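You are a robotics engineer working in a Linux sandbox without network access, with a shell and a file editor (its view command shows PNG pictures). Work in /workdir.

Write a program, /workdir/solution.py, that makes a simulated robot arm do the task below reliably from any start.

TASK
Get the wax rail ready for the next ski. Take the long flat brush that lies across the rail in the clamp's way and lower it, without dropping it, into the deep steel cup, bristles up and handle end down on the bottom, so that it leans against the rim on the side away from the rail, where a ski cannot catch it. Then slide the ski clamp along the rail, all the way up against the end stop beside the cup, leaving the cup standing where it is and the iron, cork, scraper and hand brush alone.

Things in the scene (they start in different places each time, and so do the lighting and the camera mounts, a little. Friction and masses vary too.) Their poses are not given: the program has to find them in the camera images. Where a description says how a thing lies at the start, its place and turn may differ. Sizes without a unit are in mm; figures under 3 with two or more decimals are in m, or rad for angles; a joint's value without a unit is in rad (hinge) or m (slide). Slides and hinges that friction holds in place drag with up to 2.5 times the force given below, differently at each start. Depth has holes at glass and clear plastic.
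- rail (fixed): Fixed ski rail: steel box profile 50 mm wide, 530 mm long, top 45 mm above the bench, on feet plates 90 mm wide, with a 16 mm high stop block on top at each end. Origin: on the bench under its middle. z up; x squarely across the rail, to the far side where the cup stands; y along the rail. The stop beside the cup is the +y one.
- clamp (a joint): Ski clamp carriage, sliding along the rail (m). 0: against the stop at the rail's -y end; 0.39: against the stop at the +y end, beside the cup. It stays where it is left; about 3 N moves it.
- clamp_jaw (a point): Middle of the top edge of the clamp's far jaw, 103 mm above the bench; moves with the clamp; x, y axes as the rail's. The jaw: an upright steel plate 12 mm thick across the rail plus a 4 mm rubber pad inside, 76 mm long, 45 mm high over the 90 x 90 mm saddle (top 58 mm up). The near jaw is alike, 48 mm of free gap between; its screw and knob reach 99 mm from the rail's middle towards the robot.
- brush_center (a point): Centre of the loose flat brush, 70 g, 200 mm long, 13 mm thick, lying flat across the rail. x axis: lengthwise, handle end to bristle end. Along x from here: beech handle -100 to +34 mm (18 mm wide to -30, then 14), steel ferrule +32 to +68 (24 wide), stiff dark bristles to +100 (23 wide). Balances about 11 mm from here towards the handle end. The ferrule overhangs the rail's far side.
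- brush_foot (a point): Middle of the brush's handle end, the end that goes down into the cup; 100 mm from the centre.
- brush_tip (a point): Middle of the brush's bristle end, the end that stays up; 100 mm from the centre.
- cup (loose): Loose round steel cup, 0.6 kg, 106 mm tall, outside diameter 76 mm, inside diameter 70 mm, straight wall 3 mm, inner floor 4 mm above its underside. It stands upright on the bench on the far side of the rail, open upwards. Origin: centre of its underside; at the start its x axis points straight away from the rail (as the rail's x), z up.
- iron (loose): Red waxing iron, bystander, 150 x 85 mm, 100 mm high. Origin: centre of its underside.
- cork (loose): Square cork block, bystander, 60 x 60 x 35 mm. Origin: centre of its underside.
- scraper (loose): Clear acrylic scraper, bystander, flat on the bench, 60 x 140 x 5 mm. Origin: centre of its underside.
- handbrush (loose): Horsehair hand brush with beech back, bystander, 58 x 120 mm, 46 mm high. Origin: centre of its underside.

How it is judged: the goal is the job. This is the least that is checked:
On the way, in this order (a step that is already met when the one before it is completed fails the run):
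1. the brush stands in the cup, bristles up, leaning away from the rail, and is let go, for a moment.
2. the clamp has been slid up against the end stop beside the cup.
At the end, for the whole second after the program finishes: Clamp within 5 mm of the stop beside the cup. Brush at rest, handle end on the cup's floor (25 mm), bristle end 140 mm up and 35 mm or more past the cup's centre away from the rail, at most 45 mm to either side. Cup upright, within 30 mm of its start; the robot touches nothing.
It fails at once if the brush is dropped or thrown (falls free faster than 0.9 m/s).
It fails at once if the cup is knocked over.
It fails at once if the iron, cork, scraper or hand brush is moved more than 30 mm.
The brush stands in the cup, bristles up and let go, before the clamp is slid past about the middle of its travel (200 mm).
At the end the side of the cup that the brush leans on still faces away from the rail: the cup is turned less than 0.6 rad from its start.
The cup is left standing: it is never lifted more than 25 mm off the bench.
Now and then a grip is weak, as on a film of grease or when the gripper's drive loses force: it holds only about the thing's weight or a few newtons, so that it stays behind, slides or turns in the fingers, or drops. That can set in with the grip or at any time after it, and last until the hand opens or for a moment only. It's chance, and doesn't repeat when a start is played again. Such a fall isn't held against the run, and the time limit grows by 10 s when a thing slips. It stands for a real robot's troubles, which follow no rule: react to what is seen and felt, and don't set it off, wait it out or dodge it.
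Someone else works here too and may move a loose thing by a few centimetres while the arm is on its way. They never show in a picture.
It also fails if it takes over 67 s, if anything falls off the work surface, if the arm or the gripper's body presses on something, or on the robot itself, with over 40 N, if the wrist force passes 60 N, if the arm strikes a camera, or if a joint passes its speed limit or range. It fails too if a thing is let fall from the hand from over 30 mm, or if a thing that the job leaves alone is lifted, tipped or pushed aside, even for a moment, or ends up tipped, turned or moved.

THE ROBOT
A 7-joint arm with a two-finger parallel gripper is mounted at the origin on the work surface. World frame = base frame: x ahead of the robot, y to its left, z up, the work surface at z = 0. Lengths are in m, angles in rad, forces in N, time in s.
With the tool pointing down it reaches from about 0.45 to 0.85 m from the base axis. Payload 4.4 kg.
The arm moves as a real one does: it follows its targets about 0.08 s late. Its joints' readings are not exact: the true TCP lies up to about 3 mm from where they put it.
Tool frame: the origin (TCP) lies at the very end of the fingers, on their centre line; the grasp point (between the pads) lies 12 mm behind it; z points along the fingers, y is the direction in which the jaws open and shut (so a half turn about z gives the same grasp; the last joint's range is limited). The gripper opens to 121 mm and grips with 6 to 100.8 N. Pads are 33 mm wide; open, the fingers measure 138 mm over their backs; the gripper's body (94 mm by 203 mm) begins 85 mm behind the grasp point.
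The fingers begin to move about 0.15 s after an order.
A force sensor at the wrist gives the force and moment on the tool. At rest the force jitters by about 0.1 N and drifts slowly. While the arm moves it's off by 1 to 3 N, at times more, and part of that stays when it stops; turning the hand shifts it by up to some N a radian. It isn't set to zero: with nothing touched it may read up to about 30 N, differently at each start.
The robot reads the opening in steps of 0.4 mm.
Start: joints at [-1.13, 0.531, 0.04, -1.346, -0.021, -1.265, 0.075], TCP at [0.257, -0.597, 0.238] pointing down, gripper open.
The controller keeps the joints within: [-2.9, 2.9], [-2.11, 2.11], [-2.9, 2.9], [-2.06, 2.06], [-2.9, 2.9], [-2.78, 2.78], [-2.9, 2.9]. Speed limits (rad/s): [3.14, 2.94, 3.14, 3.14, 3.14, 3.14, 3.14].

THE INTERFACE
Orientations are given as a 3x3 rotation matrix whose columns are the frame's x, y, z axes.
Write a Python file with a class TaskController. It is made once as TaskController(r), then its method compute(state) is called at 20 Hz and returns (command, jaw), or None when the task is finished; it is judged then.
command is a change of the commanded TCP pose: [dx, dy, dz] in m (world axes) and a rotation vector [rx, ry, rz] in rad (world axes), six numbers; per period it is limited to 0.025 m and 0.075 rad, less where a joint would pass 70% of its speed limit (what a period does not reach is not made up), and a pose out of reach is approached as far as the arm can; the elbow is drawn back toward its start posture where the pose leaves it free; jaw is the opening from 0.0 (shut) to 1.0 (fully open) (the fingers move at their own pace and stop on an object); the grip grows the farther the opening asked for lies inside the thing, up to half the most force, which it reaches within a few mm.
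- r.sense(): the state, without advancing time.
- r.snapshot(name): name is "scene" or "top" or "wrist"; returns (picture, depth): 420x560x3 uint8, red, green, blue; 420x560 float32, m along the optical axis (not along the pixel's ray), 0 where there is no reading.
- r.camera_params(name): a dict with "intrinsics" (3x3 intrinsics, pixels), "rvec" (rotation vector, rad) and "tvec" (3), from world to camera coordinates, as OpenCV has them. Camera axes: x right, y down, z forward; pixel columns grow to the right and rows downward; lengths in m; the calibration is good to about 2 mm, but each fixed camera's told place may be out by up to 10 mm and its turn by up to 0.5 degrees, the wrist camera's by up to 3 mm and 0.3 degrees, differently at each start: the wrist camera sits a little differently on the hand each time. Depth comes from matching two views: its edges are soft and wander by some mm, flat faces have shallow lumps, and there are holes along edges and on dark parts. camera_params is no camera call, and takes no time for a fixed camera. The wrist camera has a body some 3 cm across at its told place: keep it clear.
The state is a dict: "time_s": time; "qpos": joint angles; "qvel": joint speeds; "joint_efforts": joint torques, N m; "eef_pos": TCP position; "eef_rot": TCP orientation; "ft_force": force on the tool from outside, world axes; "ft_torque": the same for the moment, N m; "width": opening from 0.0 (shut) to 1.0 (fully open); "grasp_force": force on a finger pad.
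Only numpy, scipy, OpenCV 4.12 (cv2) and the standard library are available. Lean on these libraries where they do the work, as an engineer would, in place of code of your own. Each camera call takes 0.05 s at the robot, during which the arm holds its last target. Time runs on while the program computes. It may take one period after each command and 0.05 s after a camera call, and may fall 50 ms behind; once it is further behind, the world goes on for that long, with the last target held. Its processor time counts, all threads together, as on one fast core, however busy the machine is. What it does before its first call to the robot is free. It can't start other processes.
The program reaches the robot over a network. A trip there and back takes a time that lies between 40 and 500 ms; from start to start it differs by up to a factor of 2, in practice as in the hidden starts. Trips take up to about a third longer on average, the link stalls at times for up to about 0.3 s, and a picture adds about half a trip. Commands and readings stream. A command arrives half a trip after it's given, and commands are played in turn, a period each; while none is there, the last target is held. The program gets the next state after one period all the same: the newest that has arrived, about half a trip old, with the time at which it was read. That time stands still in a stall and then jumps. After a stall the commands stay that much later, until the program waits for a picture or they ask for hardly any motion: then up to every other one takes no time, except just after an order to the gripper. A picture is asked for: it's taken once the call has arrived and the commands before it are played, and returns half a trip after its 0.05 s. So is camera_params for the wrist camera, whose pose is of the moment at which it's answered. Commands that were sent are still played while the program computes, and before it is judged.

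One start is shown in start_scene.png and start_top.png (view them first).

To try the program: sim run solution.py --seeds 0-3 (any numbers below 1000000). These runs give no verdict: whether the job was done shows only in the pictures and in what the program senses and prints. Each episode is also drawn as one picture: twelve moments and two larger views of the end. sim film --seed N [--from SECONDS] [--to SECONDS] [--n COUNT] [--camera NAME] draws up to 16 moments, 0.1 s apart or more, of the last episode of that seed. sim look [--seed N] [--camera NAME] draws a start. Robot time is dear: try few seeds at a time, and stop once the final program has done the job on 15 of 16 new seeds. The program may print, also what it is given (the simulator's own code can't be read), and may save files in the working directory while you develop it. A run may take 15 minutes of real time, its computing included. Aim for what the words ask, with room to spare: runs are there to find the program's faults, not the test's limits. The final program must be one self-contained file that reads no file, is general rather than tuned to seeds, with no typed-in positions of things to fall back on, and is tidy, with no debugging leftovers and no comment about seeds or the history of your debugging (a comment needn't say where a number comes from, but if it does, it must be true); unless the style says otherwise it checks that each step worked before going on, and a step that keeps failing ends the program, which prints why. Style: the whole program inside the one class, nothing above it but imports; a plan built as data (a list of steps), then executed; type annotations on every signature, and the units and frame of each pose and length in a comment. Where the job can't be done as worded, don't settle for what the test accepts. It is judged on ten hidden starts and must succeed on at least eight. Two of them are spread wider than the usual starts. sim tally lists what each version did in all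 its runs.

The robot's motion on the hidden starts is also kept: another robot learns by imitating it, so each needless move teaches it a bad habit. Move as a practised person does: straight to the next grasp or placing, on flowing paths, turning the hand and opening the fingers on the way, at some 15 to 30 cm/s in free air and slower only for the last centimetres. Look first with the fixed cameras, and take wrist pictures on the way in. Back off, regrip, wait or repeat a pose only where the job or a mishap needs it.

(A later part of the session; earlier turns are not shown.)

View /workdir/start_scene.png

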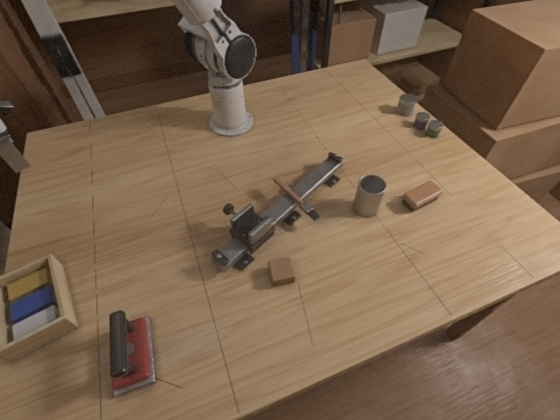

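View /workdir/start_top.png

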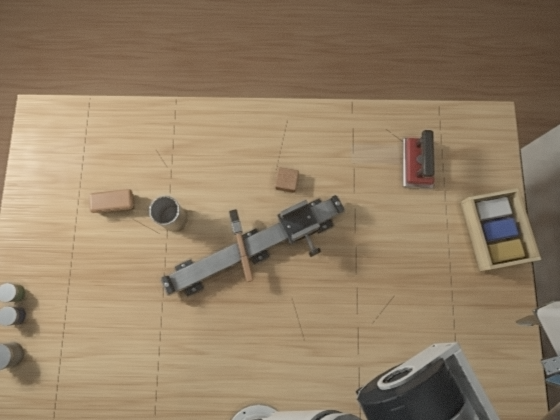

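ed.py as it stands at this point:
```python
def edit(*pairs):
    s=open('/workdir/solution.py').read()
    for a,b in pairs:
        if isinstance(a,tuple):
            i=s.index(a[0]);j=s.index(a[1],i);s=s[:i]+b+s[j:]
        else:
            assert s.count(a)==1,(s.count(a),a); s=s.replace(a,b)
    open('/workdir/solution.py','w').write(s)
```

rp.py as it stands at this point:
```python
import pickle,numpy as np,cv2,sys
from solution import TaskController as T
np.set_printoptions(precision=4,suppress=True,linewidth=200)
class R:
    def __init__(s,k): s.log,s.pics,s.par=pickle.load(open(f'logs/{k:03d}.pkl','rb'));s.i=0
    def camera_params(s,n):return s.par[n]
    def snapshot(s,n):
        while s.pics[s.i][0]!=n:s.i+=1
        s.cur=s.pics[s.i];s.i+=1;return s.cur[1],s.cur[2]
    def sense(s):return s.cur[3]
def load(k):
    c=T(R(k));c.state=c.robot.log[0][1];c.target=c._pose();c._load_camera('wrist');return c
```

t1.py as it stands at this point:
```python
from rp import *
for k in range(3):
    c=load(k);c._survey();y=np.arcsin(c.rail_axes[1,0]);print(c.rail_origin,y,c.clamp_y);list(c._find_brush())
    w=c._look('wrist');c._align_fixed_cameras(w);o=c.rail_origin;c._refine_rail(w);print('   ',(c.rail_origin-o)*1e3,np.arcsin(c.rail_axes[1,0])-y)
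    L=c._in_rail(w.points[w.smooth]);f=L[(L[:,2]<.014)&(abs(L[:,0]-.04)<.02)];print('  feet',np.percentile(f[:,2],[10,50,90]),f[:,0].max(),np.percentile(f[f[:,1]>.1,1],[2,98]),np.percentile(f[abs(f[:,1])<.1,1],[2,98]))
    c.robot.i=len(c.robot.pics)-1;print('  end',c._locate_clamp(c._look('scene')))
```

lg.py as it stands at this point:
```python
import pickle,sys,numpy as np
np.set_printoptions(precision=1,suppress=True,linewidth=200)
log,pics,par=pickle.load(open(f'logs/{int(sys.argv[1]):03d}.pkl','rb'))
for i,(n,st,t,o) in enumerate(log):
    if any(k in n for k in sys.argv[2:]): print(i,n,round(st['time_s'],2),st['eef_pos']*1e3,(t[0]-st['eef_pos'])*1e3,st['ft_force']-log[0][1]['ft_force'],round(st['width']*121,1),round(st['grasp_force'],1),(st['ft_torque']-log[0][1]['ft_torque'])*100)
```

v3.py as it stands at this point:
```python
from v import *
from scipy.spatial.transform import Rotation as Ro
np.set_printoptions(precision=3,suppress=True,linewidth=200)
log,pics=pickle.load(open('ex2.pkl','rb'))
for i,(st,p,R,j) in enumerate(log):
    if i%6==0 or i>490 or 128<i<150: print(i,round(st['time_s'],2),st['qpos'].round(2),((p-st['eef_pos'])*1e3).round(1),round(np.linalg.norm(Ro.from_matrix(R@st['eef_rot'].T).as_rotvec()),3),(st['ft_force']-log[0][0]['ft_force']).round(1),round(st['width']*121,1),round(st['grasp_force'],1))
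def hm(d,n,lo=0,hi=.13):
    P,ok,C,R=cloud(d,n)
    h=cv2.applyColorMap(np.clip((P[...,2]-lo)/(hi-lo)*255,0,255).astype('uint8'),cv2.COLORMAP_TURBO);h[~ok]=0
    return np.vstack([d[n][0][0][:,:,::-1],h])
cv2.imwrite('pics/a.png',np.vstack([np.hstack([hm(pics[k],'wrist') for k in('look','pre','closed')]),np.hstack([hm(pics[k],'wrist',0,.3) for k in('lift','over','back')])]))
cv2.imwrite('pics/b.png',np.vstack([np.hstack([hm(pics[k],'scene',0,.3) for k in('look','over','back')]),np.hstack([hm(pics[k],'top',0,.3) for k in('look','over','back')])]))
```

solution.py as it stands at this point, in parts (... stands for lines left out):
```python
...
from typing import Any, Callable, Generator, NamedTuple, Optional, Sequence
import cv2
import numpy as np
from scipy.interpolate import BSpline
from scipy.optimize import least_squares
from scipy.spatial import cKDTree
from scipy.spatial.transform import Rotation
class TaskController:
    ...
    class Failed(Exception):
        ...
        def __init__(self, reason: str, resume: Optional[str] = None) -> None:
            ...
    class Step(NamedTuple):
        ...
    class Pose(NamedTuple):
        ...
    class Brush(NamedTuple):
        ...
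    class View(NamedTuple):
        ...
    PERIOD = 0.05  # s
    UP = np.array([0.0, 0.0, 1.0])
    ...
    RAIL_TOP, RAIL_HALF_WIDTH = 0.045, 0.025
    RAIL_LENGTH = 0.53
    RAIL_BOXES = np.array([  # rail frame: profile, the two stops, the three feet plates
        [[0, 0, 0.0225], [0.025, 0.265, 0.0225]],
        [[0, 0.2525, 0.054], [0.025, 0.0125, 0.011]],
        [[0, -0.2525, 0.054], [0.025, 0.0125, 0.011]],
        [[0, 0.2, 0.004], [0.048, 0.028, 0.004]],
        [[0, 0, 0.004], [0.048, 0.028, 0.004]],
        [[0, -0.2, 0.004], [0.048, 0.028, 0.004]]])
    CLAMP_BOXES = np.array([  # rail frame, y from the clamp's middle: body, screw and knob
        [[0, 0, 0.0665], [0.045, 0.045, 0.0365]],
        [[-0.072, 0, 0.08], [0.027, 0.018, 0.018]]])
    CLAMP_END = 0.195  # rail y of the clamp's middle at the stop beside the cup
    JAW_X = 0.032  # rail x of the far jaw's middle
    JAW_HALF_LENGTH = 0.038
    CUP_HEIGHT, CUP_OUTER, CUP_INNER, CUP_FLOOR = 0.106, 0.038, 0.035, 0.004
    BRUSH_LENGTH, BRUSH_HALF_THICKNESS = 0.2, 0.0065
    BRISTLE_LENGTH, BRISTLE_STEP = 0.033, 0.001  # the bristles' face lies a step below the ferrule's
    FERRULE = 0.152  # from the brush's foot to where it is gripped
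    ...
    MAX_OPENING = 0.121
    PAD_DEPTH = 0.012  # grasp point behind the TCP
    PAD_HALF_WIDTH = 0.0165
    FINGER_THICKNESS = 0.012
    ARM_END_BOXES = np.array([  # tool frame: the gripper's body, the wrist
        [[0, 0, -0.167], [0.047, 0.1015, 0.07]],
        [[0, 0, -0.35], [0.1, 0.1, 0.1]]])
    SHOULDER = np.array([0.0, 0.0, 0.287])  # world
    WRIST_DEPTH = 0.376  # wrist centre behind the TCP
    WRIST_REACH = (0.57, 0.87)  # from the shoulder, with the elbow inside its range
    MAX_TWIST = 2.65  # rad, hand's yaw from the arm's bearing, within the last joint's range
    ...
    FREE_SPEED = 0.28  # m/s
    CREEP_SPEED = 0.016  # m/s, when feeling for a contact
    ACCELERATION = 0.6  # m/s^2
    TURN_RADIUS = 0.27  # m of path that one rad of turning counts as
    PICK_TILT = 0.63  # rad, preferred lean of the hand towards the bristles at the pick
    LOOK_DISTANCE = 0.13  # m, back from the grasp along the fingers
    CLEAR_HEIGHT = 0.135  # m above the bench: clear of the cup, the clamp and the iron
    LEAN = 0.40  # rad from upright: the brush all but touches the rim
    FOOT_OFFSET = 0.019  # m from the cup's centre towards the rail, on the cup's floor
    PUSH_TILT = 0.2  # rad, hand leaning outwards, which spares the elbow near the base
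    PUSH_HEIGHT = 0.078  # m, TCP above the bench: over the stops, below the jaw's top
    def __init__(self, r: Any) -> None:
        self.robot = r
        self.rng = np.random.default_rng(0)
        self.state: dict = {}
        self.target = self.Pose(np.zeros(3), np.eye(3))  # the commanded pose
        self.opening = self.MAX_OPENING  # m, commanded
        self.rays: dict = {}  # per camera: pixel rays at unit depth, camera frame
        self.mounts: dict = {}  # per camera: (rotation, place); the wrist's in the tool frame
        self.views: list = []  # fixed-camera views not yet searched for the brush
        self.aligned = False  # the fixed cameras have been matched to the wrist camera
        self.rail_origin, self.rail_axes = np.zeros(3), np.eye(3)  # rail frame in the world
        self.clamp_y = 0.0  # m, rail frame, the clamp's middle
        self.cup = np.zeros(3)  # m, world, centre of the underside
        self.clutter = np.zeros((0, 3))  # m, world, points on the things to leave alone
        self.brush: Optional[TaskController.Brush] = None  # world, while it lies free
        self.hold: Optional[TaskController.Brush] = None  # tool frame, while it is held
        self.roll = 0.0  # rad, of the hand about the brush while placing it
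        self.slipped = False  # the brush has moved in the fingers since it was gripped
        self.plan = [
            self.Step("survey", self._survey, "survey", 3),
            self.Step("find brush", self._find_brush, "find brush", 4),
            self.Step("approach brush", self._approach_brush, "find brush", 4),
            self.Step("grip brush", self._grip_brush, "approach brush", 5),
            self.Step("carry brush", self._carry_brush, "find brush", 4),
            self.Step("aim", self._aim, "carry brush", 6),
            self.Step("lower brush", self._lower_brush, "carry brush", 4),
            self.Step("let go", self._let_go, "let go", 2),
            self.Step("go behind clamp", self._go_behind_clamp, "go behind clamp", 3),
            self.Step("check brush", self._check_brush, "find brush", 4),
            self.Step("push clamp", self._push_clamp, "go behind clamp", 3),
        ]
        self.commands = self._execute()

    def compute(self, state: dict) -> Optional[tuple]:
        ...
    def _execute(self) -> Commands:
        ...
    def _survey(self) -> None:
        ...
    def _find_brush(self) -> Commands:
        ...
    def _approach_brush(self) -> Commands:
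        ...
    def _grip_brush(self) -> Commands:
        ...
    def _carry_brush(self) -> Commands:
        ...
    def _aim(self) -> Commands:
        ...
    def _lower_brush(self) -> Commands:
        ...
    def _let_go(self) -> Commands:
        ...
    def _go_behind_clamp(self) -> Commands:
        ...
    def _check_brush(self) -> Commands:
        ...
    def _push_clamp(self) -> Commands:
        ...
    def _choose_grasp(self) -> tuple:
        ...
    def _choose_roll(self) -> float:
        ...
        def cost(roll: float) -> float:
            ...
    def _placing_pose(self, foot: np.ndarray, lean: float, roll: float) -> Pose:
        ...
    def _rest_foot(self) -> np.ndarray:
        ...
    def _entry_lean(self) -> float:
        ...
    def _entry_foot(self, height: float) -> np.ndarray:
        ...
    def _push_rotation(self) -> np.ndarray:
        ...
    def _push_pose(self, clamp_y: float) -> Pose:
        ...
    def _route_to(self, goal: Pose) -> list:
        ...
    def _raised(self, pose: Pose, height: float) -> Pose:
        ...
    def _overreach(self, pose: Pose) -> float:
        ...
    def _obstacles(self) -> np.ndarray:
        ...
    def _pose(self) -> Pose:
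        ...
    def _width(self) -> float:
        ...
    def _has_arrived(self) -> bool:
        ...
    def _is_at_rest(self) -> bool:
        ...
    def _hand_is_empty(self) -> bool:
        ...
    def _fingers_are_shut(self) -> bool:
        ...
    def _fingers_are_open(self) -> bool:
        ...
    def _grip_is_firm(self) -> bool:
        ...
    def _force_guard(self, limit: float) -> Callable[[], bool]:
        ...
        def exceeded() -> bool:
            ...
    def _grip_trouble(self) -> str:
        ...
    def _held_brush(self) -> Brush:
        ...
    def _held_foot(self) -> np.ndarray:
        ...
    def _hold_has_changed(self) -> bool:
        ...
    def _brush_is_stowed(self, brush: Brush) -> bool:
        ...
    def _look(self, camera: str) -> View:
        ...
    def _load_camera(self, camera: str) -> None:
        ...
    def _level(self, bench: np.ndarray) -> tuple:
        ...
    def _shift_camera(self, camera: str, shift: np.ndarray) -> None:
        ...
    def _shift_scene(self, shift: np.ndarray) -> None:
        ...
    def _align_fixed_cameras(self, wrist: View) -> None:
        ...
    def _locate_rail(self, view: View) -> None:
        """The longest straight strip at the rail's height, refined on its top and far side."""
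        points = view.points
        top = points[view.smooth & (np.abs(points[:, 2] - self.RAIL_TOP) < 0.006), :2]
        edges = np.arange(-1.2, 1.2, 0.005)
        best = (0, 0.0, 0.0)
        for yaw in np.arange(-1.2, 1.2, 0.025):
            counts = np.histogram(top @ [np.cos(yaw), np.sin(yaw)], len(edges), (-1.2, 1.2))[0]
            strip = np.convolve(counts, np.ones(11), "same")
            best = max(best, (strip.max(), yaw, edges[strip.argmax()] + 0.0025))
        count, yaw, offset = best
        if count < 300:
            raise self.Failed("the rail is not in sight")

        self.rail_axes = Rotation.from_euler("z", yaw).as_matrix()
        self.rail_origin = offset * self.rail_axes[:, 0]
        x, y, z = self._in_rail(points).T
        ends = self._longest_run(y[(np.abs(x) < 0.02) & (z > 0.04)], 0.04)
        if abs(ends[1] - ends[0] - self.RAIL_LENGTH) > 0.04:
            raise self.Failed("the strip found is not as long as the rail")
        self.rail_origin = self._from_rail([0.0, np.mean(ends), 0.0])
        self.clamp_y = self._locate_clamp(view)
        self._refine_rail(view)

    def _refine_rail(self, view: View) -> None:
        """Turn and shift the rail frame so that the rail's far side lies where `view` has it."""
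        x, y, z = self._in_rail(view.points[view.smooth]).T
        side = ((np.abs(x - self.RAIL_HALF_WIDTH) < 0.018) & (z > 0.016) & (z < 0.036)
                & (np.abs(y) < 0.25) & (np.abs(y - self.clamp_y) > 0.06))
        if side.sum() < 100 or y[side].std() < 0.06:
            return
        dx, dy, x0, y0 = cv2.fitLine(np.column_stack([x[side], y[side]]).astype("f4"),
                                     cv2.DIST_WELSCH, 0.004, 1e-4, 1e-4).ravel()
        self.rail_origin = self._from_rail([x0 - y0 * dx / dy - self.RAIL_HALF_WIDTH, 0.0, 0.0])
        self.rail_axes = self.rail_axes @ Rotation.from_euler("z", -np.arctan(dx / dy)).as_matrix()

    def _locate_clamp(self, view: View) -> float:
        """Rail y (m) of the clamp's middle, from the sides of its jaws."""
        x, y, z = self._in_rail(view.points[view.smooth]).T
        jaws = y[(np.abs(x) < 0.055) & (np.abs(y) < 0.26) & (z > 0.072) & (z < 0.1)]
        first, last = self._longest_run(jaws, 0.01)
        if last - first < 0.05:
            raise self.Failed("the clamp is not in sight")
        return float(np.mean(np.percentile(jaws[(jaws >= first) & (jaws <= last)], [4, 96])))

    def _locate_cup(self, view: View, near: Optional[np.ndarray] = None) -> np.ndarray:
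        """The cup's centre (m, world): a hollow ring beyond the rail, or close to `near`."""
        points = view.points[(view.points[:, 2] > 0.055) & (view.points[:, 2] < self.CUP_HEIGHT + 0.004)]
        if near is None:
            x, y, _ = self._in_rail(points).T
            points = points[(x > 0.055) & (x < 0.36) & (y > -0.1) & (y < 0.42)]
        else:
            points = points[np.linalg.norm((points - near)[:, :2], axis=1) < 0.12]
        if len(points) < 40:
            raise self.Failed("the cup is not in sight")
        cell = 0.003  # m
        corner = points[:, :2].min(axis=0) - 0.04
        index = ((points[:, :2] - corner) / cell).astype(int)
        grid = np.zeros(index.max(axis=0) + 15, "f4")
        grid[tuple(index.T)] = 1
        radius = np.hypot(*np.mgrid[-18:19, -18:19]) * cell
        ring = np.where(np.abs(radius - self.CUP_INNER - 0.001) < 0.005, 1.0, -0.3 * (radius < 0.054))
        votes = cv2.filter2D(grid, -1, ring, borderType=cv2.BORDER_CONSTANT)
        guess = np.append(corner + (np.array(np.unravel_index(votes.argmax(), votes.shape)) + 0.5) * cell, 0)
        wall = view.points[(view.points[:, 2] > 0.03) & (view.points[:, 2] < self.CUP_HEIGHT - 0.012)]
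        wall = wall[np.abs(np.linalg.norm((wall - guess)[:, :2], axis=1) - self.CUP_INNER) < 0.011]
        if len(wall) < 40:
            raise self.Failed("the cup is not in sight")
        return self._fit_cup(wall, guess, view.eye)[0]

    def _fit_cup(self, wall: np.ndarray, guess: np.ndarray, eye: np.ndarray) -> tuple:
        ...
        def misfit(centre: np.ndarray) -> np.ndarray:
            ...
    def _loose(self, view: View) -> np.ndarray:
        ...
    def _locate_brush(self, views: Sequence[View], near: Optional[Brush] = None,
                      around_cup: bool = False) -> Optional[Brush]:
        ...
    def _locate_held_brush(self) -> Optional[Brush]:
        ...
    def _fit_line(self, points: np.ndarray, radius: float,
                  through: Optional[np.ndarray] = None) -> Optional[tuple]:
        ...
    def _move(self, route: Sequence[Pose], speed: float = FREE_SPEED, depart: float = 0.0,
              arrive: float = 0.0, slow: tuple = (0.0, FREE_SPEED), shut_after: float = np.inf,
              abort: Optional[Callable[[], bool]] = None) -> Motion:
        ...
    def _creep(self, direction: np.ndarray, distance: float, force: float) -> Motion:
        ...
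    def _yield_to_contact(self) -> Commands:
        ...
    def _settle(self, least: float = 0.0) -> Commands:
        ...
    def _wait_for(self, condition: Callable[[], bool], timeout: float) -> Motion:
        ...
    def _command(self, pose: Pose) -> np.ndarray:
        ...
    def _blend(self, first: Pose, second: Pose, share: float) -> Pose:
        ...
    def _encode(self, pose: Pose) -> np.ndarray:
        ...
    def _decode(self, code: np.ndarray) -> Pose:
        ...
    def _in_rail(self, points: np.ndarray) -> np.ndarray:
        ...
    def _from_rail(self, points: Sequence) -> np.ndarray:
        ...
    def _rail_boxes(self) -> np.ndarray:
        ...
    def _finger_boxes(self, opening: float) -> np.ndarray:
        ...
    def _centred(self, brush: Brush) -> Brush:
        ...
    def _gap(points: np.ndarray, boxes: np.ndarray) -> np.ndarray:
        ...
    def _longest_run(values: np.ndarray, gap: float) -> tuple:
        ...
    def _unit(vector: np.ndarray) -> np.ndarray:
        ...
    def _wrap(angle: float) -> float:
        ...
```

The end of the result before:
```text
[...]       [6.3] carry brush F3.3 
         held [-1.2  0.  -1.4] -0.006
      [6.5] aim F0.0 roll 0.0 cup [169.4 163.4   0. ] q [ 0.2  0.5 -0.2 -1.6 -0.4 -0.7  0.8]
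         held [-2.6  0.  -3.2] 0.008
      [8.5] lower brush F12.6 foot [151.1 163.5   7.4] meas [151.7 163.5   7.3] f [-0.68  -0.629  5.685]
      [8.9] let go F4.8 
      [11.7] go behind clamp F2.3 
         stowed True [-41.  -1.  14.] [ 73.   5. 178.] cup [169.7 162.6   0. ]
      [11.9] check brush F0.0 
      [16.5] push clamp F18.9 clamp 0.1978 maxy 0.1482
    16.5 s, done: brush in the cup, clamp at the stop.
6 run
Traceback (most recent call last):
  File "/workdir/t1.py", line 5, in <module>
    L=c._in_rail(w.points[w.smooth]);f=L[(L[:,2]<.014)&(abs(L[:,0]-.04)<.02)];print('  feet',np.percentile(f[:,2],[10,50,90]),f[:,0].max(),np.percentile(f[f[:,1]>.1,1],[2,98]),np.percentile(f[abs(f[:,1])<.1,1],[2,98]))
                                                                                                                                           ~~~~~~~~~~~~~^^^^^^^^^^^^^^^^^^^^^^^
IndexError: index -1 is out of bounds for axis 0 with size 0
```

```bash
cd /workdir; export OMP_NUM_THREADS=1 OPENBLAS_NUM_THREADS=1; python3 - <<'E'
from ed import edit
edit(
(('        """The longest straight strip','        self.rail_axes = Rotation.from_euler("z", yaw)'),'''        """The place where most points at the rail's height fit the rail's outline."""
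        points = view.points
        top = points[view.smooth & (np.abs(points[:, 2] - self.RAIL_TOP) < 0.006), :2]
        cell, cells = 0.005, 240
        middle = np.median(top, axis=0) if len(top) else np.zeros(2)
        best = (0.0, 0.0, 0.0)
        for yaw in np.arange(-1.2, 1.2, 0.02):
            axes = np.array([[np.cos(yaw), -np.sin(yaw)], [np.sin(yaw), np.cos(yaw)]])
            row, column = np.clip((top - middle) @ axes / cell + cells / 2, 0, cells - 1).astype(int).T
            grid = np.bincount(row * cells + column, minlength=cells ** 2).reshape(cells, cells).astype("f4")
            counts = cv2.boxFilter(grid, -1, (round(self.RAIL_LENGTH / cell), 7), normalize=False)
            _, count, _, (_, row) = cv2.minMaxLoc(counts)
            best = max(best, (count, yaw, middle @ axes[:, 0] + (row + 0.5 - cells / 2) * cell))
        count, yaw, offset = best
        if count < 300:
            raise self.Failed("the rail is not in sight")
'''),
("        self._refine_rail(view)\n","        for _ in range(2):\n            self._refine_rail(view)\n"),
)
E
cat > t1.py <<'E'
from rp import *
import os,time
ims=[]
for k in range(len(os.listdir('logs'))):
    c=load(k);t=time.process_time();c._survey();t=time.process_time()-t;y=np.arcsin(c.rail_axes[1,0]);print(k,c.rail_origin,round(y,3),round(c.clamp_y,4),round(t,2),end=' ');list(c._find_brush())
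    w=c._look('wrist');c._align_fixed_cameras(w);o=c.rail_origin;c._refine_rail(w);print('   ',(c.rail_origin-o)*1e3,round(np.arcsin(c.rail_axes[1,0])-y,4))
    c.robot.i=len(c.robot.pics)-1;v=c._look('scene')
    im=np.zeros((200,400,3),'uint8');L=c._in_rail(v.points);m=(abs(L[:,0]-.02)<.04)
    for p,s in zip(L[m],v.smooth[m]): cv2.circle(im,(int((p[1]-.08)*2000),int(200-(p[2]-.03)*2000)),1,(0,255,0) if s else (0,0,255),-1)
    im[:,[154,306]]=255
    u=cv2.projectPoints(c._from_rail([0,.19,.08]),c.robot.par['scene']['rvec'],c.robot.par['scene']['tvec'],c.robot.par['scene']['intrinsics'],None)[0].ravel().astype(int)
    ims.append(np.hstack([im,cv2.resize(c.robot.cur[1][u[1]-50:u[1]+50,u[0]-50:u[0]+50,::-1],(200,200))]))
cv2.imwrite('pics/a.png',np.vstack([np.hstack(ims[i:i+3]) for i in(0,3,6)]))
E
python3 t1.py; python3 off.py | head -9 | cut -c1-70
```

View /workdir/pics/a.png

```text
0 [ 0.4687 -0.0841  0.    ] 0.138 -0.1887 0.31     [1.6316 0.2267 0.    ] -0.0009
1 [0.4621 0.0575 0.    ] -0.256 -0.1717 0.26     [ 3.2999 -0.8635  0.    ] 0.0066
2 [ 0.4753 -0.0462  0.    ] -0.12 -0.1505 0.24     [ 3.0719 -0.3693  0.    ] 0.0077
3 [0.5582 0.0434 0.    ] 0.2 -0.1809 0.22     [-8.9874 -1.8218  0.    ] 0.0178
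4 [ 0.4939 -0.0689  0.    ] 0.14 -0.1539 0.28     [4.6821 0.6597 0.    ] 0.0191
5 [ 0.4858 -0.0306  0.    ] 0.032 -0.1891 0.28     [0.9275 0.0296 0.    ] 0.002
6 [0.5105 0.1025 0.    ] 0.44 -0.1362 0.21     [-5.2596 -2.4761  0.    ] 0.0014
7 [0.449  0.1196 0.    ] 0.027 -0.1407 0.21     [2.8292 0.076  0.    ] 0.0175
8 [ 0.4704 -0.1133  0.    ] -0.574 -0.1622 0.31     [ 3.1013 -2.0059  0.    ] 0.0104
rail [ 0.4707 -0.0727  0.    ] -0.215 cl -0.1366 cup [0.1755 0.1782 0.
rail [ 0.4678 -0.0838  0.    ] 0.126 cl -0.1892 cup [0.1531 0.1462 0. 
rail [0.4643 0.0594 0.    ] -0.256 cl -0.1742 cup [0.1525 0.1712 0.   
rail [ 0.476  -0.0463  0.    ] -0.124 cl -0.1507 cup [0.1668 0.1597 0.
rail [ 0.4952 -0.0723  0.    ] 0.142 cl -0.1509 cup [0.1643 0.1878 0. 
rail [0.5548 0.0407 0.    ] 0.22 cl -0.1787 cup [0.1579 0.1366 0.    ]
rail [ 0.4854 -0.0313  0.    ] 0.034 cl -0.1918 cup [0.1774 0.164  0. 
rail [0.5084 0.1069 0.    ] 0.44 cl -0.1385 cup [0.1674 0.1159 0.    ]
rail [ 0.4717 -0.0741  0.    ] -0.211 cl -0.1336 cup [0.1762 0.1798 0.
```

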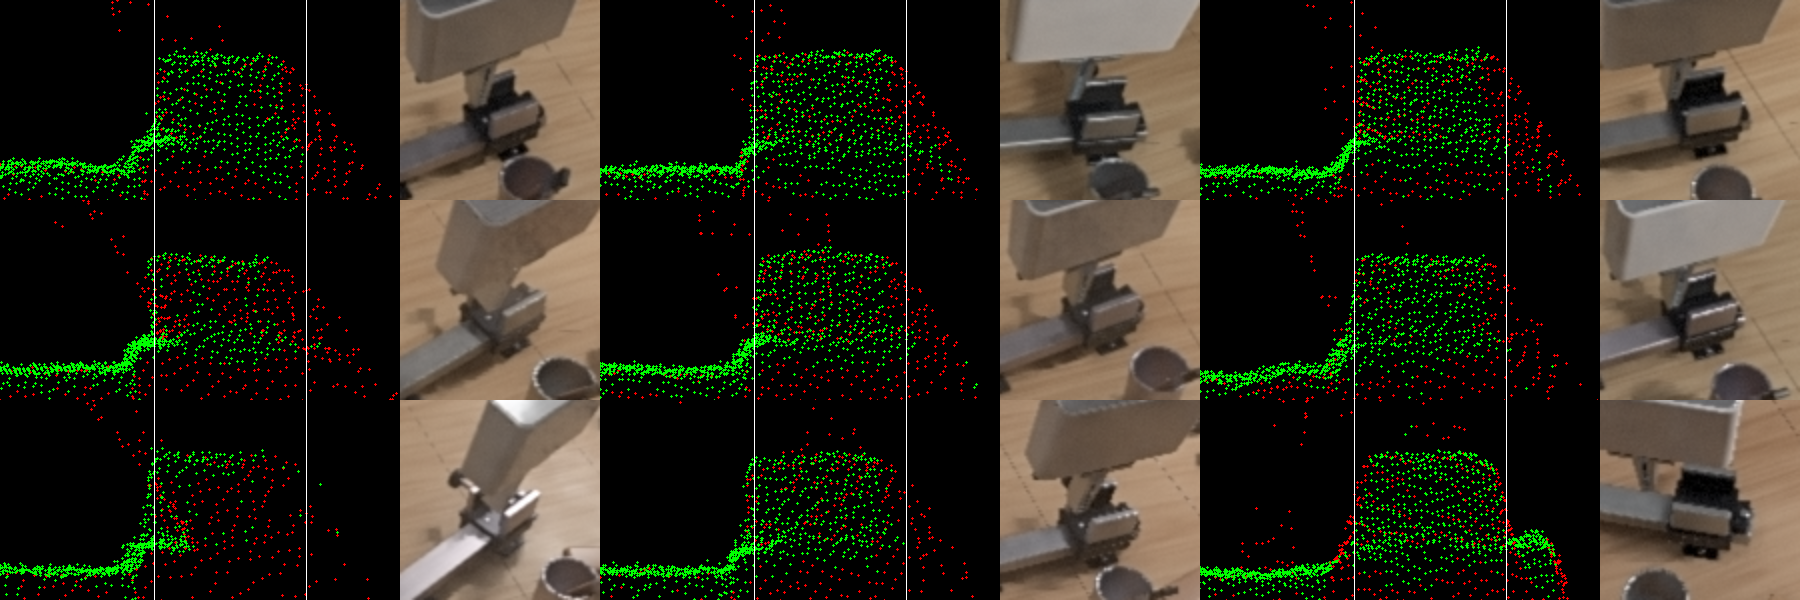

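```bash
cd /workdir; export OMP_NUM_THREADS=1 OPENBLAS_NUM_THREADS=1; python3 - <<'E'
from ed import edit
edit(
(('    def _locate_clamp','    def _locate_cup'),'''    def _locate_clamp(self, view: View) -> float:
        """Rail y (m) of the clamp's middle, from the -y end of its jaws, the end that is pushed."""
        x, y, z = self._in_rail(view.points[view.smooth]).T
        jaws = y[(np.abs(x) < 0.055) & (np.abs(y) < 0.26) & (z > 0.07) & (z < 0.11)]
        first, last = self._longest_run(jaws, 0.012)
        jaws = jaws[(jaws >= first) & (jaws <= last)]
        if len(jaws) < 20:
            raise self.Failed("the clamp is not in sight")
        return float(np.percentile(jaws, 3) + self.JAW_HALF_LENGTH)

'''),
("        x, y, z = self._in_rail(view.points[view.smooth]).T\n        side","        x, y, z = self._in_rail(view.points).T\n        side"),
)
E
cat > t1.py <<'E'
from rp import *
import os,time
ims=[]
for k in range(len(os.listdir('logs'))):
    c=load(k);t=time.process_time();c._survey();t=time.process_time()-t;y=np.arcsin(c.rail_axes[1,0]);print(k,c.rail_origin,round(y,3),round(c.clamp_y,4),round(t,2),end=' ');list(c._find_brush())
    w=c._look('wrist');c._align_fixed_cameras(w);o=c.rail_origin;c._refine_rail(w);print('   ',(c.rail_origin-o)*1e3,round(np.arcsin(c.rail_axes[1,0])-y,4),end=' ')
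    p=[l for l in c.robot.log if l[0]=='push clamp'];f=[l for l in p if l[1]['grasp_force']>1][0];print('touch',round(c._in_rail(f[1]['eef_pos'])[1]+.05-c.clamp_y,4),end=' ')
    c.hold=1;v=c._look('wrist');h=c._pose();L=(v.points-h.pos)@h.rot;m=(abs(L[:,1])<.005)&v.smooth
    im=np.zeros((420,420,3),'uint8')
    for q in L[m]:cv2.circle(im,(int(150+q[0]*4000),int(280+q[2]*4000)),1,(0,255,0),-1)
    ims.append(np.hstack([im,c.robot.cur[1][:,200:420,::-1]]))
    c.robot.i=len(c.robot.pics)-1;v=c._look('scene');print(round(c._locate_clamp(v),4))
cv2.imwrite('pics/a.png',np.vstack([np.hstack(ims[i:i+3]) for i in(0,3,6)]))
E
python3 t1.py; python3 lg.py 5 grip carry | tail -62 | head -40; python3 lg.py 6 push | sed -n 50,90p
```

View /workdir/pics/a.png

```text
0 [ 0.4678 -0.0842  0.    ] 0.136 -0.1814 0.27     [2.1979 0.3017 0.    ] 0.0018 touch -0.0062 0.1979
1 [0.4617 0.0576 0.    ] -0.256 -0.165 0.28     [ 3.4427 -0.902   0.    ] 0.0078 touch -0.0067 0.1956
2 [ 0.4747 -0.0461  0.    ] -0.119 -0.1431 0.27     [ 3.5512 -0.4249  0.    ] 0.0088 touch -0.009 0.2006
3 [0.5479 0.0413 0.    ] 0.204 -0.1727 0.19     [1.038  0.2152 0.    ] 0.0143 touch -0.0031 0.193
4 [ 0.4935 -0.069   0.    ] 0.141 -0.1479 0.28     [4.9279 0.7018 0.    ] 0.0179 touch -0.0035 0.1974
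5 [ 0.4852 -0.0307  0.    ] 0.029 -0.182 0.25     [1.3033 0.038  0.    ] 0.0052 touch -0.0068 0.1957
6 [0.5051 0.0999 0.    ] 0.439 -0.1282 0.18     [-0.0633 -0.0297  0.    ] 0.0036 touch 0.0212 0.1912
7 [0.4483 0.1196 0.    ] 0.03 -0.1323 0.23     [3.3163 0.0991 0.    ] 0.0143 touch -0.0021 0.1927
8 [ 0.4701 -0.1131  0.    ] -0.573 -0.1583 0.29     [ 3.3294 -2.1467  0.    ] 0.0101 touch -0.0081 0.2038
65 grip brush 4.23 [603.7 -37.  130.9] [-18.4   0.3 -25.7] [ 1.3 -0.3  1.4] 60.1 0.0 [  35.4 -114.   146.3]
66 grip brush 4.28 [599.4 -36.9 124.9] [-19.8   0.6 -27.9] [ 0.9 -0.2  1.3] 60.1 0.0 [  33.9 -114.7  146.7]
67 grip brush 4.33 [594.3 -36.8 117.7] [-20.5   1.1 -28.9] [ 1.2 -0.1  1.4] 60.1 0.0 [  33.  -115.1  146.8]
68 grip brush 4.38 [589.6 -36.7 111.3] [-21.5   2.3 -30.5] [ 1.6 -0.9  0.6] 60.1 0.0 [  30.3 -115.4  145.3]
69 grip brush 4.42 [583.6 -36.7 103.2] [-21.1   3.6 -30.4] [ 1.  -0.5  0.8] 60.1 0.0 [  27.4 -114.3  144.2]
70 grip brush 4.48 [576.8 -36.4  93.8] [-19.    4.5 -27.6] [ 0.  -0.1 -0.1] 60.1 0.0 [  27.  -112.6  144.6]
71 grip brush 4.53 [571.9 -36.   87. ] [-18.    5.1 -26.4] [-0.4 -0.2  0.3] 60.1 0.0 [  27.4 -114.4  142.8]
72 grip brush 4.58 [566.2 -35.3  79. ] [-15.3   5.2 -22.7] [ 0.6 -0.4 -0. ] 60.1 0.0 [  26.  -112.8  144. ]
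73 grip brush 4.63 [559.9 -34.2  70.4] [-11.2   4.6 -17.1] [ 0.4 -0.2 -1.2] 60.1 0.0 [  26.6 -113.5  144.2]
74 grip brush 4.68 [555.3 -33.   64.2] [ -8.4   3.9 -13.3] [-0.2 -0.2 -1.2] 60.1 0.0 [  27.5 -114.4  144.9]
75 grip brush 4.72 [552.2 -32.1  59.9] [ -7.    3.4 -11.5] [-0.2 -0.1 -0.6] 60.1 0.0 [  29.3 -114.8  145.1]
76 grip brush 4.78 [549.1 -31.2  55.3] [-5.5  2.9 -9.3] [-1.  -0.6 -0.7] 60.1 0.0 [  27.6 -114.5  144.7]
77 grip brush 4.83 [547.3 -30.5  52.5] [-5.5  2.7 -8.9] [-0.2 -0.2 -0.5] 60.1 0.0 [  27.  -115.   142.8]
78 grip brush 4.88 [546.  -29.8  50.2] [-5.5  2.3 -8.4] [-0.2  0.2 -0.2] 60.1 0.0 [  26.6 -114.4  144.1]
79 grip brush 4.92 [544.9 -29.3  48.2] [-4.8  1.9 -7. ] [ 0.3 -0.1 -0.4] 60.1 0.0 [  27.  -114.1  144. ]
80 grip brush 4.98 [543.1 -28.6  45.5] [-3.   1.2 -4.3] [-0.  -0.2 -0.2] 60.1 0.0 [  27.9 -114.8  141.7]
81 grip brush 5.03 [541.6 -28.1  43.5] [-1.5  0.7 -2.3] [ 0.1  0.2 -0.5] 60.1 0.0 [  29.5 -114.3  144.6]
82 grip brush 5.08 [540.6 -27.8  42.4] [-0.5  0.4 -1.2] [-0.2  0.4 -0.6] 60.1 0.0 [  27.5 -113.9  143.9]
83 grip brush 5.13 [540.1 -27.6  41.7] [ 0.1  0.2 -0.6] [ 0.1 -0.3 -0.1] 60.1 0.0 [  28.7 -113.9  143.7]
84 grip brush 5.17 [539.9 -27.5  41.6] [ 0.2  0.1 -0.4] [ 0.5 -0.3  0.1] 60.1 0.0 [  28.2 -114.1  142.9]
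85 grip brush 5.23 [539.7 -27.5  41.4] [ 0.4  0.1 -0.3] [ 0.3 -0.4  0.1] 57.5 0.0 [  28.3 -113.1  144.3]
86 grip brush 5.28 [539.6 -27.4  41.4] [ 0.5  0.  -0.2] [ 0.3 -0.4  0.2] 52.1 0.0 [  30.1 -113.6  143.1]
87 grip brush 5.33 [539.7 -27.4  41.3] [ 0.5  0.  -0.1] [ 0.5 -0.4  0.1] 44.9 0.0 [  28.5 -113.9  141.9]
88 grip brush 5.38 [539.8 -27.4  41.3] [ 0.4  0.  -0.1] [ 0.3 -0.3  0.1] 36.9 0.0 [  28.5 -113.7  142.8]
89 grip brush 5.42 [539.8 -27.4  41.2] [ 0.3  0.  -0.1] [ 0.3 -0.4  0. ] 28.5 0.0 [  26.8 -113.9  144.2]
90 carry brush 5.48 [539.9 -27.4  41.2] [0.2 0.1 0.9] [ 0.2 -0.4  0.3] 23.6 50.3 [  31.3 -104.6  143.2]
91 carry brush 5.53 [540.  -27.4  41.2] [0.2 0.1 3. ] [ 0.3 -0.5  0.6] 23.6 50.3 [ 29.3 -98.1 145.4]
92 carry brush 5.57 [540.  -27.4  41.2] [0.2 0.2 6.7] [ 0.2 -0.6  0.9] 23.6 50.3 [ 31.4 -95.3 145.9]
93 carry brush 5.62 [540.1 -27.4  41.3] [ 0.3  0.3 11.8] [ 0.3 -0.5 -0.2] 23.6 50.3 [  24.7 -115.4  144.4]
94 carry brush 5.67 [540.2 -27.4  41.6] [ 0.6  0.7 18.1] [ 0.6 -1.1 -1.5] 24.0 28.3 [  19.6 -128.8  145.7]
95 carry brush 5.72 [539.9 -27.3  43.4] [ 1.8  1.4 24.5] [ 0.7  0.2 -1.4] 24.0 5.0 [  23.4 -124.8  143.7]
96 carry brush 5.78 [539.6 -27.2  47.7] [ 3.4  2.5 29.6] [ 0.7 -0.1 -2.1] 23.6 50.7 [  23.2 -141.4  139.5]
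97 carry brush 5.83 [539.7 -27.   52.3] [ 5.3  4.4 35.8] [ 0.  -0.9 -0.8] 23.6 50.4 [  22.3 -130.8  147.4]
98 carry brush 5.88 [540.5 -26.6  60.7] [ 7.7  6.9 39.4] [-0.  -1.  -1.4] 23.6 50.4 [  21.  -130.5  146. ]
99 carry brush 5.93 [541.6 -25.8  69.5] [10.8 10.1 43.1] [-0.4 -0.9 -1.3] 23.6 50.4 [  16.6 -127.7  145.2]
100 carry brush 5.97 [543.1 -24.8  77.8] [14.4 13.9 46.8] [-0.5 -1.1 -1.6] 23.6 50.4 [  16.5 -124.8  147.2]
101 carry brush 6.03 [545.9 -22.8  88.9] [17.4 17.6 47.1] [ 0.2 -1.7 -1.8] 23.6 50.4 [  14.2 -125.3  146.9]
102 carry brush 6.07 [548.6 -20.6  99.1] [21.2 21.5 47.7] [ 0.4 -1.8 -1.1] 23.6 50.4 [  10.7 -119.9  146.3]
103 carry brush 6.13 [554.2 -15.5 115.9] [22.6 23.1 40.8] [ 0.3 -1.  -1. ] 23.6 50.4 [  11.5 -110.6  142.3]
104 carry brush 6.18 [559.8 -10.6 128.3] [24.6 25.4 37.7] [ 0.6 -2.1 -0.3] 23.6 50.4 [   8.7 -104.7  139. ]
295 push clamp 16.48 [482.1 231.3  78.4] [-9.2 12.8 -0.4] [ 6.1 -2.4  1.4] 0.4 2.6 [ -64.8 -180.6   20.7]
296 push clamp 16.53 [481.2 233.1  78.4] [-8.7 11.7 -0.4] [ 6.2 -3.1  1.8] 0.4 2.6 [ -71.6 -185.6   19.1]
297 push clamp 16.59 [480.2 235.4  78.4] [-8.  10.1 -0.4] [ 7.  -2.8  1.6] 0.4 2.7 [ -67.4 -192.    21.4]
298 push clamp 16.63 [479.4 237.2  78.4] [-7.5  9.1 -0.4] [ 7.2 -3.1  2.3] 0.4 2.7 [ -64.7 -199.4   21.2]
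299 push clamp 16.69 [478.2 239.6  78.4] [-6.7  7.4 -0.4] [ 6.3 -2.6  2.4] 0.4 2.6 [ -63.4 -178.4   19. ]
300 push clamp 16.74 [477.3 241.2  78.4] [-6.2  6.5 -0.4] [ 5.6 -2.5  2.6] 0.4 2.5 [ -65.1 -162.7   19.1]
301 push clamp 16.79 [476.9 242.2  78.4] [-6.   6.2 -0.4] [ 5.7 -2.5  2.9] 0.4 2.5 [ -63.6 -168.1   17.4]
302 push clamp 16.83 [476.6 242.7  78.4] [-6.1  6.4 -0.4] [ 5.8 -2.5  2.8] 0.4 2.6 [ -66.9 -172.6   18.8]
303 push clamp 16.89 [476.4 243.4  78.4] [-6.2  6.5 -0.4] [ 6.2 -2.6  2.9] 0.4 2.6 [ -68.3 -176.8   21.7]
304 push clamp 16.93 [476.1 243.8  78.4] [-6.3  6.8 -0.4] [ 6.2 -2.7  3. ] 0.4 2.6 [ -66.6 -180.1   19.6]
305 push clamp 16.99 [475.8 244.6  78.4] [-6.3  6.8 -0.4] [ 6.3 -2.8  3. ] 0.4 2.6 [ -66.7 -182.6   20. ]
306 push clamp 17.04 [475.4 245.3  78.4] [-6.3  6.8 -0.4] [ 5.7 -3.3  2.2] 0.4 2.6 [ -71.2 -175.3   24. ]
307 push clamp 17.05 [475.4 245.4  78.3] [-6.6  7.4 -0.3] [ 5.9 -3.   2.4] 0.4 2.6 [ -67.1 -177.5   19.3]
308 push clamp 17.05 [475.4 245.4  78.3] [-6.9  8.1 -0.3] [ 5.9 -3.   2.4] 0.4 2.6 [ -67.1 -177.5   19.3]
309 push clamp 17.05 [475.4 245.4  78.3] [-7.3  8.8 -0.3] [ 5.9 -3.   2.4] 0.4 2.6 [ -67.1 -177.5   19.3]
310 push clamp 17.24 [474.9 246.3  78.4] [-6.5  7.3 -0.4] [ 10.  -11.   -0.4] 0.4 7.1 [-253.1 -280.7   61.6]
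311 push clamp 17.29 [474.9 246.3  78.4] [-5.5  5.2 -0.4] [ 10.6 -12.9  -2. ] 0.4 8.1 [-292.2 -303.6   72.9]
312 push clamp 17.34 [474.9 246.3  78.5] [-3.9  1.9 -0.1] [ 11.6 -14.5  -3.1] 0.4 9.0 [-327.4 -328.3   80.7]
313 push clamp 17.38 [474.9 246.3  78.5] [-1.7 -2.8  0.9] [ 12.6 -15.6  -3.9] 0.4 9.6 [-348.1 -351.    83.7]
314 push clamp 17.44 [474.9 246.3  78.5] [ 0.7 -8.   3.6] [ 13.8 -17.1  -5.5] 0.4 10.5 [-380.7 -381.8   92.3]
315 push clamp 17.49 [474.9 246.3  78.5] [  2.3 -11.3   7.4] [ 14.9 -18.5  -6.9] 0.4 11.3 [-408.8 -411.1   99.9]
316 push clamp 17.54 [474.9 246.3  78.5] [  3.2 -13.1  12.7] [ 15.8 -20.   -8.3] 0.4 12.1 [-440.  -441.3  107. ]
317 push clamp 17.59 [474.9 246.3  78.5] [  3.8 -14.5  19.7] [ 15.7 -18.7  -8.5] 0.4 11.6 [-413.8 -441.6  102.5]
318 push clamp 17.63 [474.9 246.2  78.6] [  4.4 -15.7  28.2] [ 13.9 -15.5  -7.9] 0.4 9.8 [-343.2 -402.7   86.1]
319 push clamp 17.68 [474.9 246.1  78.5] [  4.9 -16.7  37.7] [10.5 -6.9 -4.5] 0.4 5.4 [-161.5 -310.8   46.2]
320 push clamp 17.74 [474.4 245.7  78.5] [  5.8 -17.1  45.8] [ 0.2  0.5 -0.3] 0.4 0.2 [ -6.  -53.5   2.8]
321 push clamp 17.79 [473.7 243.6  79.4] [  6.8 -15.5  51.7] [-1.4  1.5 -0.7] 0.4 0.0 [  4.9 -34.6  -0.2]
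322 push clamp 17.83 [474.  240.2  81.1] [  6.7 -12.6  55.2] [-1.  -0.3 -1. ] 0.4 0.0 [-12.6 -38.    2.7]
323 push clamp 17.89 [475.2 236.   85.3] [ 5.6 -8.7 54.7] [-0.  -1.3 -0.6] 0.4 0.0 [-17.2 -44.6   3.1]
324 push clamp 17.93 [476.1 234.   89.9] [ 4.8 -6.8 52.3] [-0.5 -1.5 -1.5] 0.4 0.0 [-14.7 -43.7   4.4]
325 push clamp 17.99 [477.3 232.2  98.4] [ 3.6 -5.1 44.6] [-0.6 -0.2 -0.5] 0.4 0.0 [-13.7 -42.9   3.3]
379 push clamp 21.06 [622.1 -71.9  82.4] [-0.1  0.6 -4.4] [-0.9 -0.5 -0.4] 0.4 0.0 [-12.  -42.8   2.2]
380 push clamp 21.54 [622.3 -71.8  78.1] [-1.3  2.4 -0.1] [-0.8 -0.1  0.3] 0.4 0.0 [-11.7 -39.5   2.7]
381 push clamp 21.59 [622.3 -71.9  78.1] [-2.8  5.7 -0.1] [-0.8 -0.1  0.4] 0.4 0.0 [-11.9 -39.7   2.5]
382 push clamp 21.65 [622.1 -71.9  78. ] [-4.3  9.2 -0. ] [-0.5 -0.2  0.4] 0.4 0.0 [-11.6 -42.5   2.2]
383 push clamp 21.7 [621.6 -71.6  77.9] [-5.4 12.4  0.1] [-0.4 -0.6  0.5] 0.4 0.0 [-18.7 -44.6   2.6]
384 push clamp 21.74 [620.7 -70.5  77.8] [-6.1 14.8  0.2] [-0.6 -1.2  0.6] 0.4 0.0 [-23.  -42.2   5.2]
385 push clamp 21.79 [619.1 -68.   77.8] [-6.2 15.9  0.2] [-0.3 -0.6  0.4] 0.4 0.0 [-18.  -41.7   2.8]
386 push clamp 21.84 [617.3 -64.4  77.9] [-6.5 16.7  0.1] [-0.5 -0.3  0.8] 0.4 0.0 [-13.8 -39.6   4.7]
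387 push clamp 21.89 [615.7 -60.2  78.1] [-7.6 18.2 -0.1] [-0.8 -0.3  0.7] 0.4 0.0 [-11.2 -40.    3.3]
388 push clamp 21.95 [613.8 -55.3  78.2] [-9.1 20.4 -0.2] [-0.4  0.8  0.5] 0.4 0.0 [-11.9 -40.3   4.7]
```

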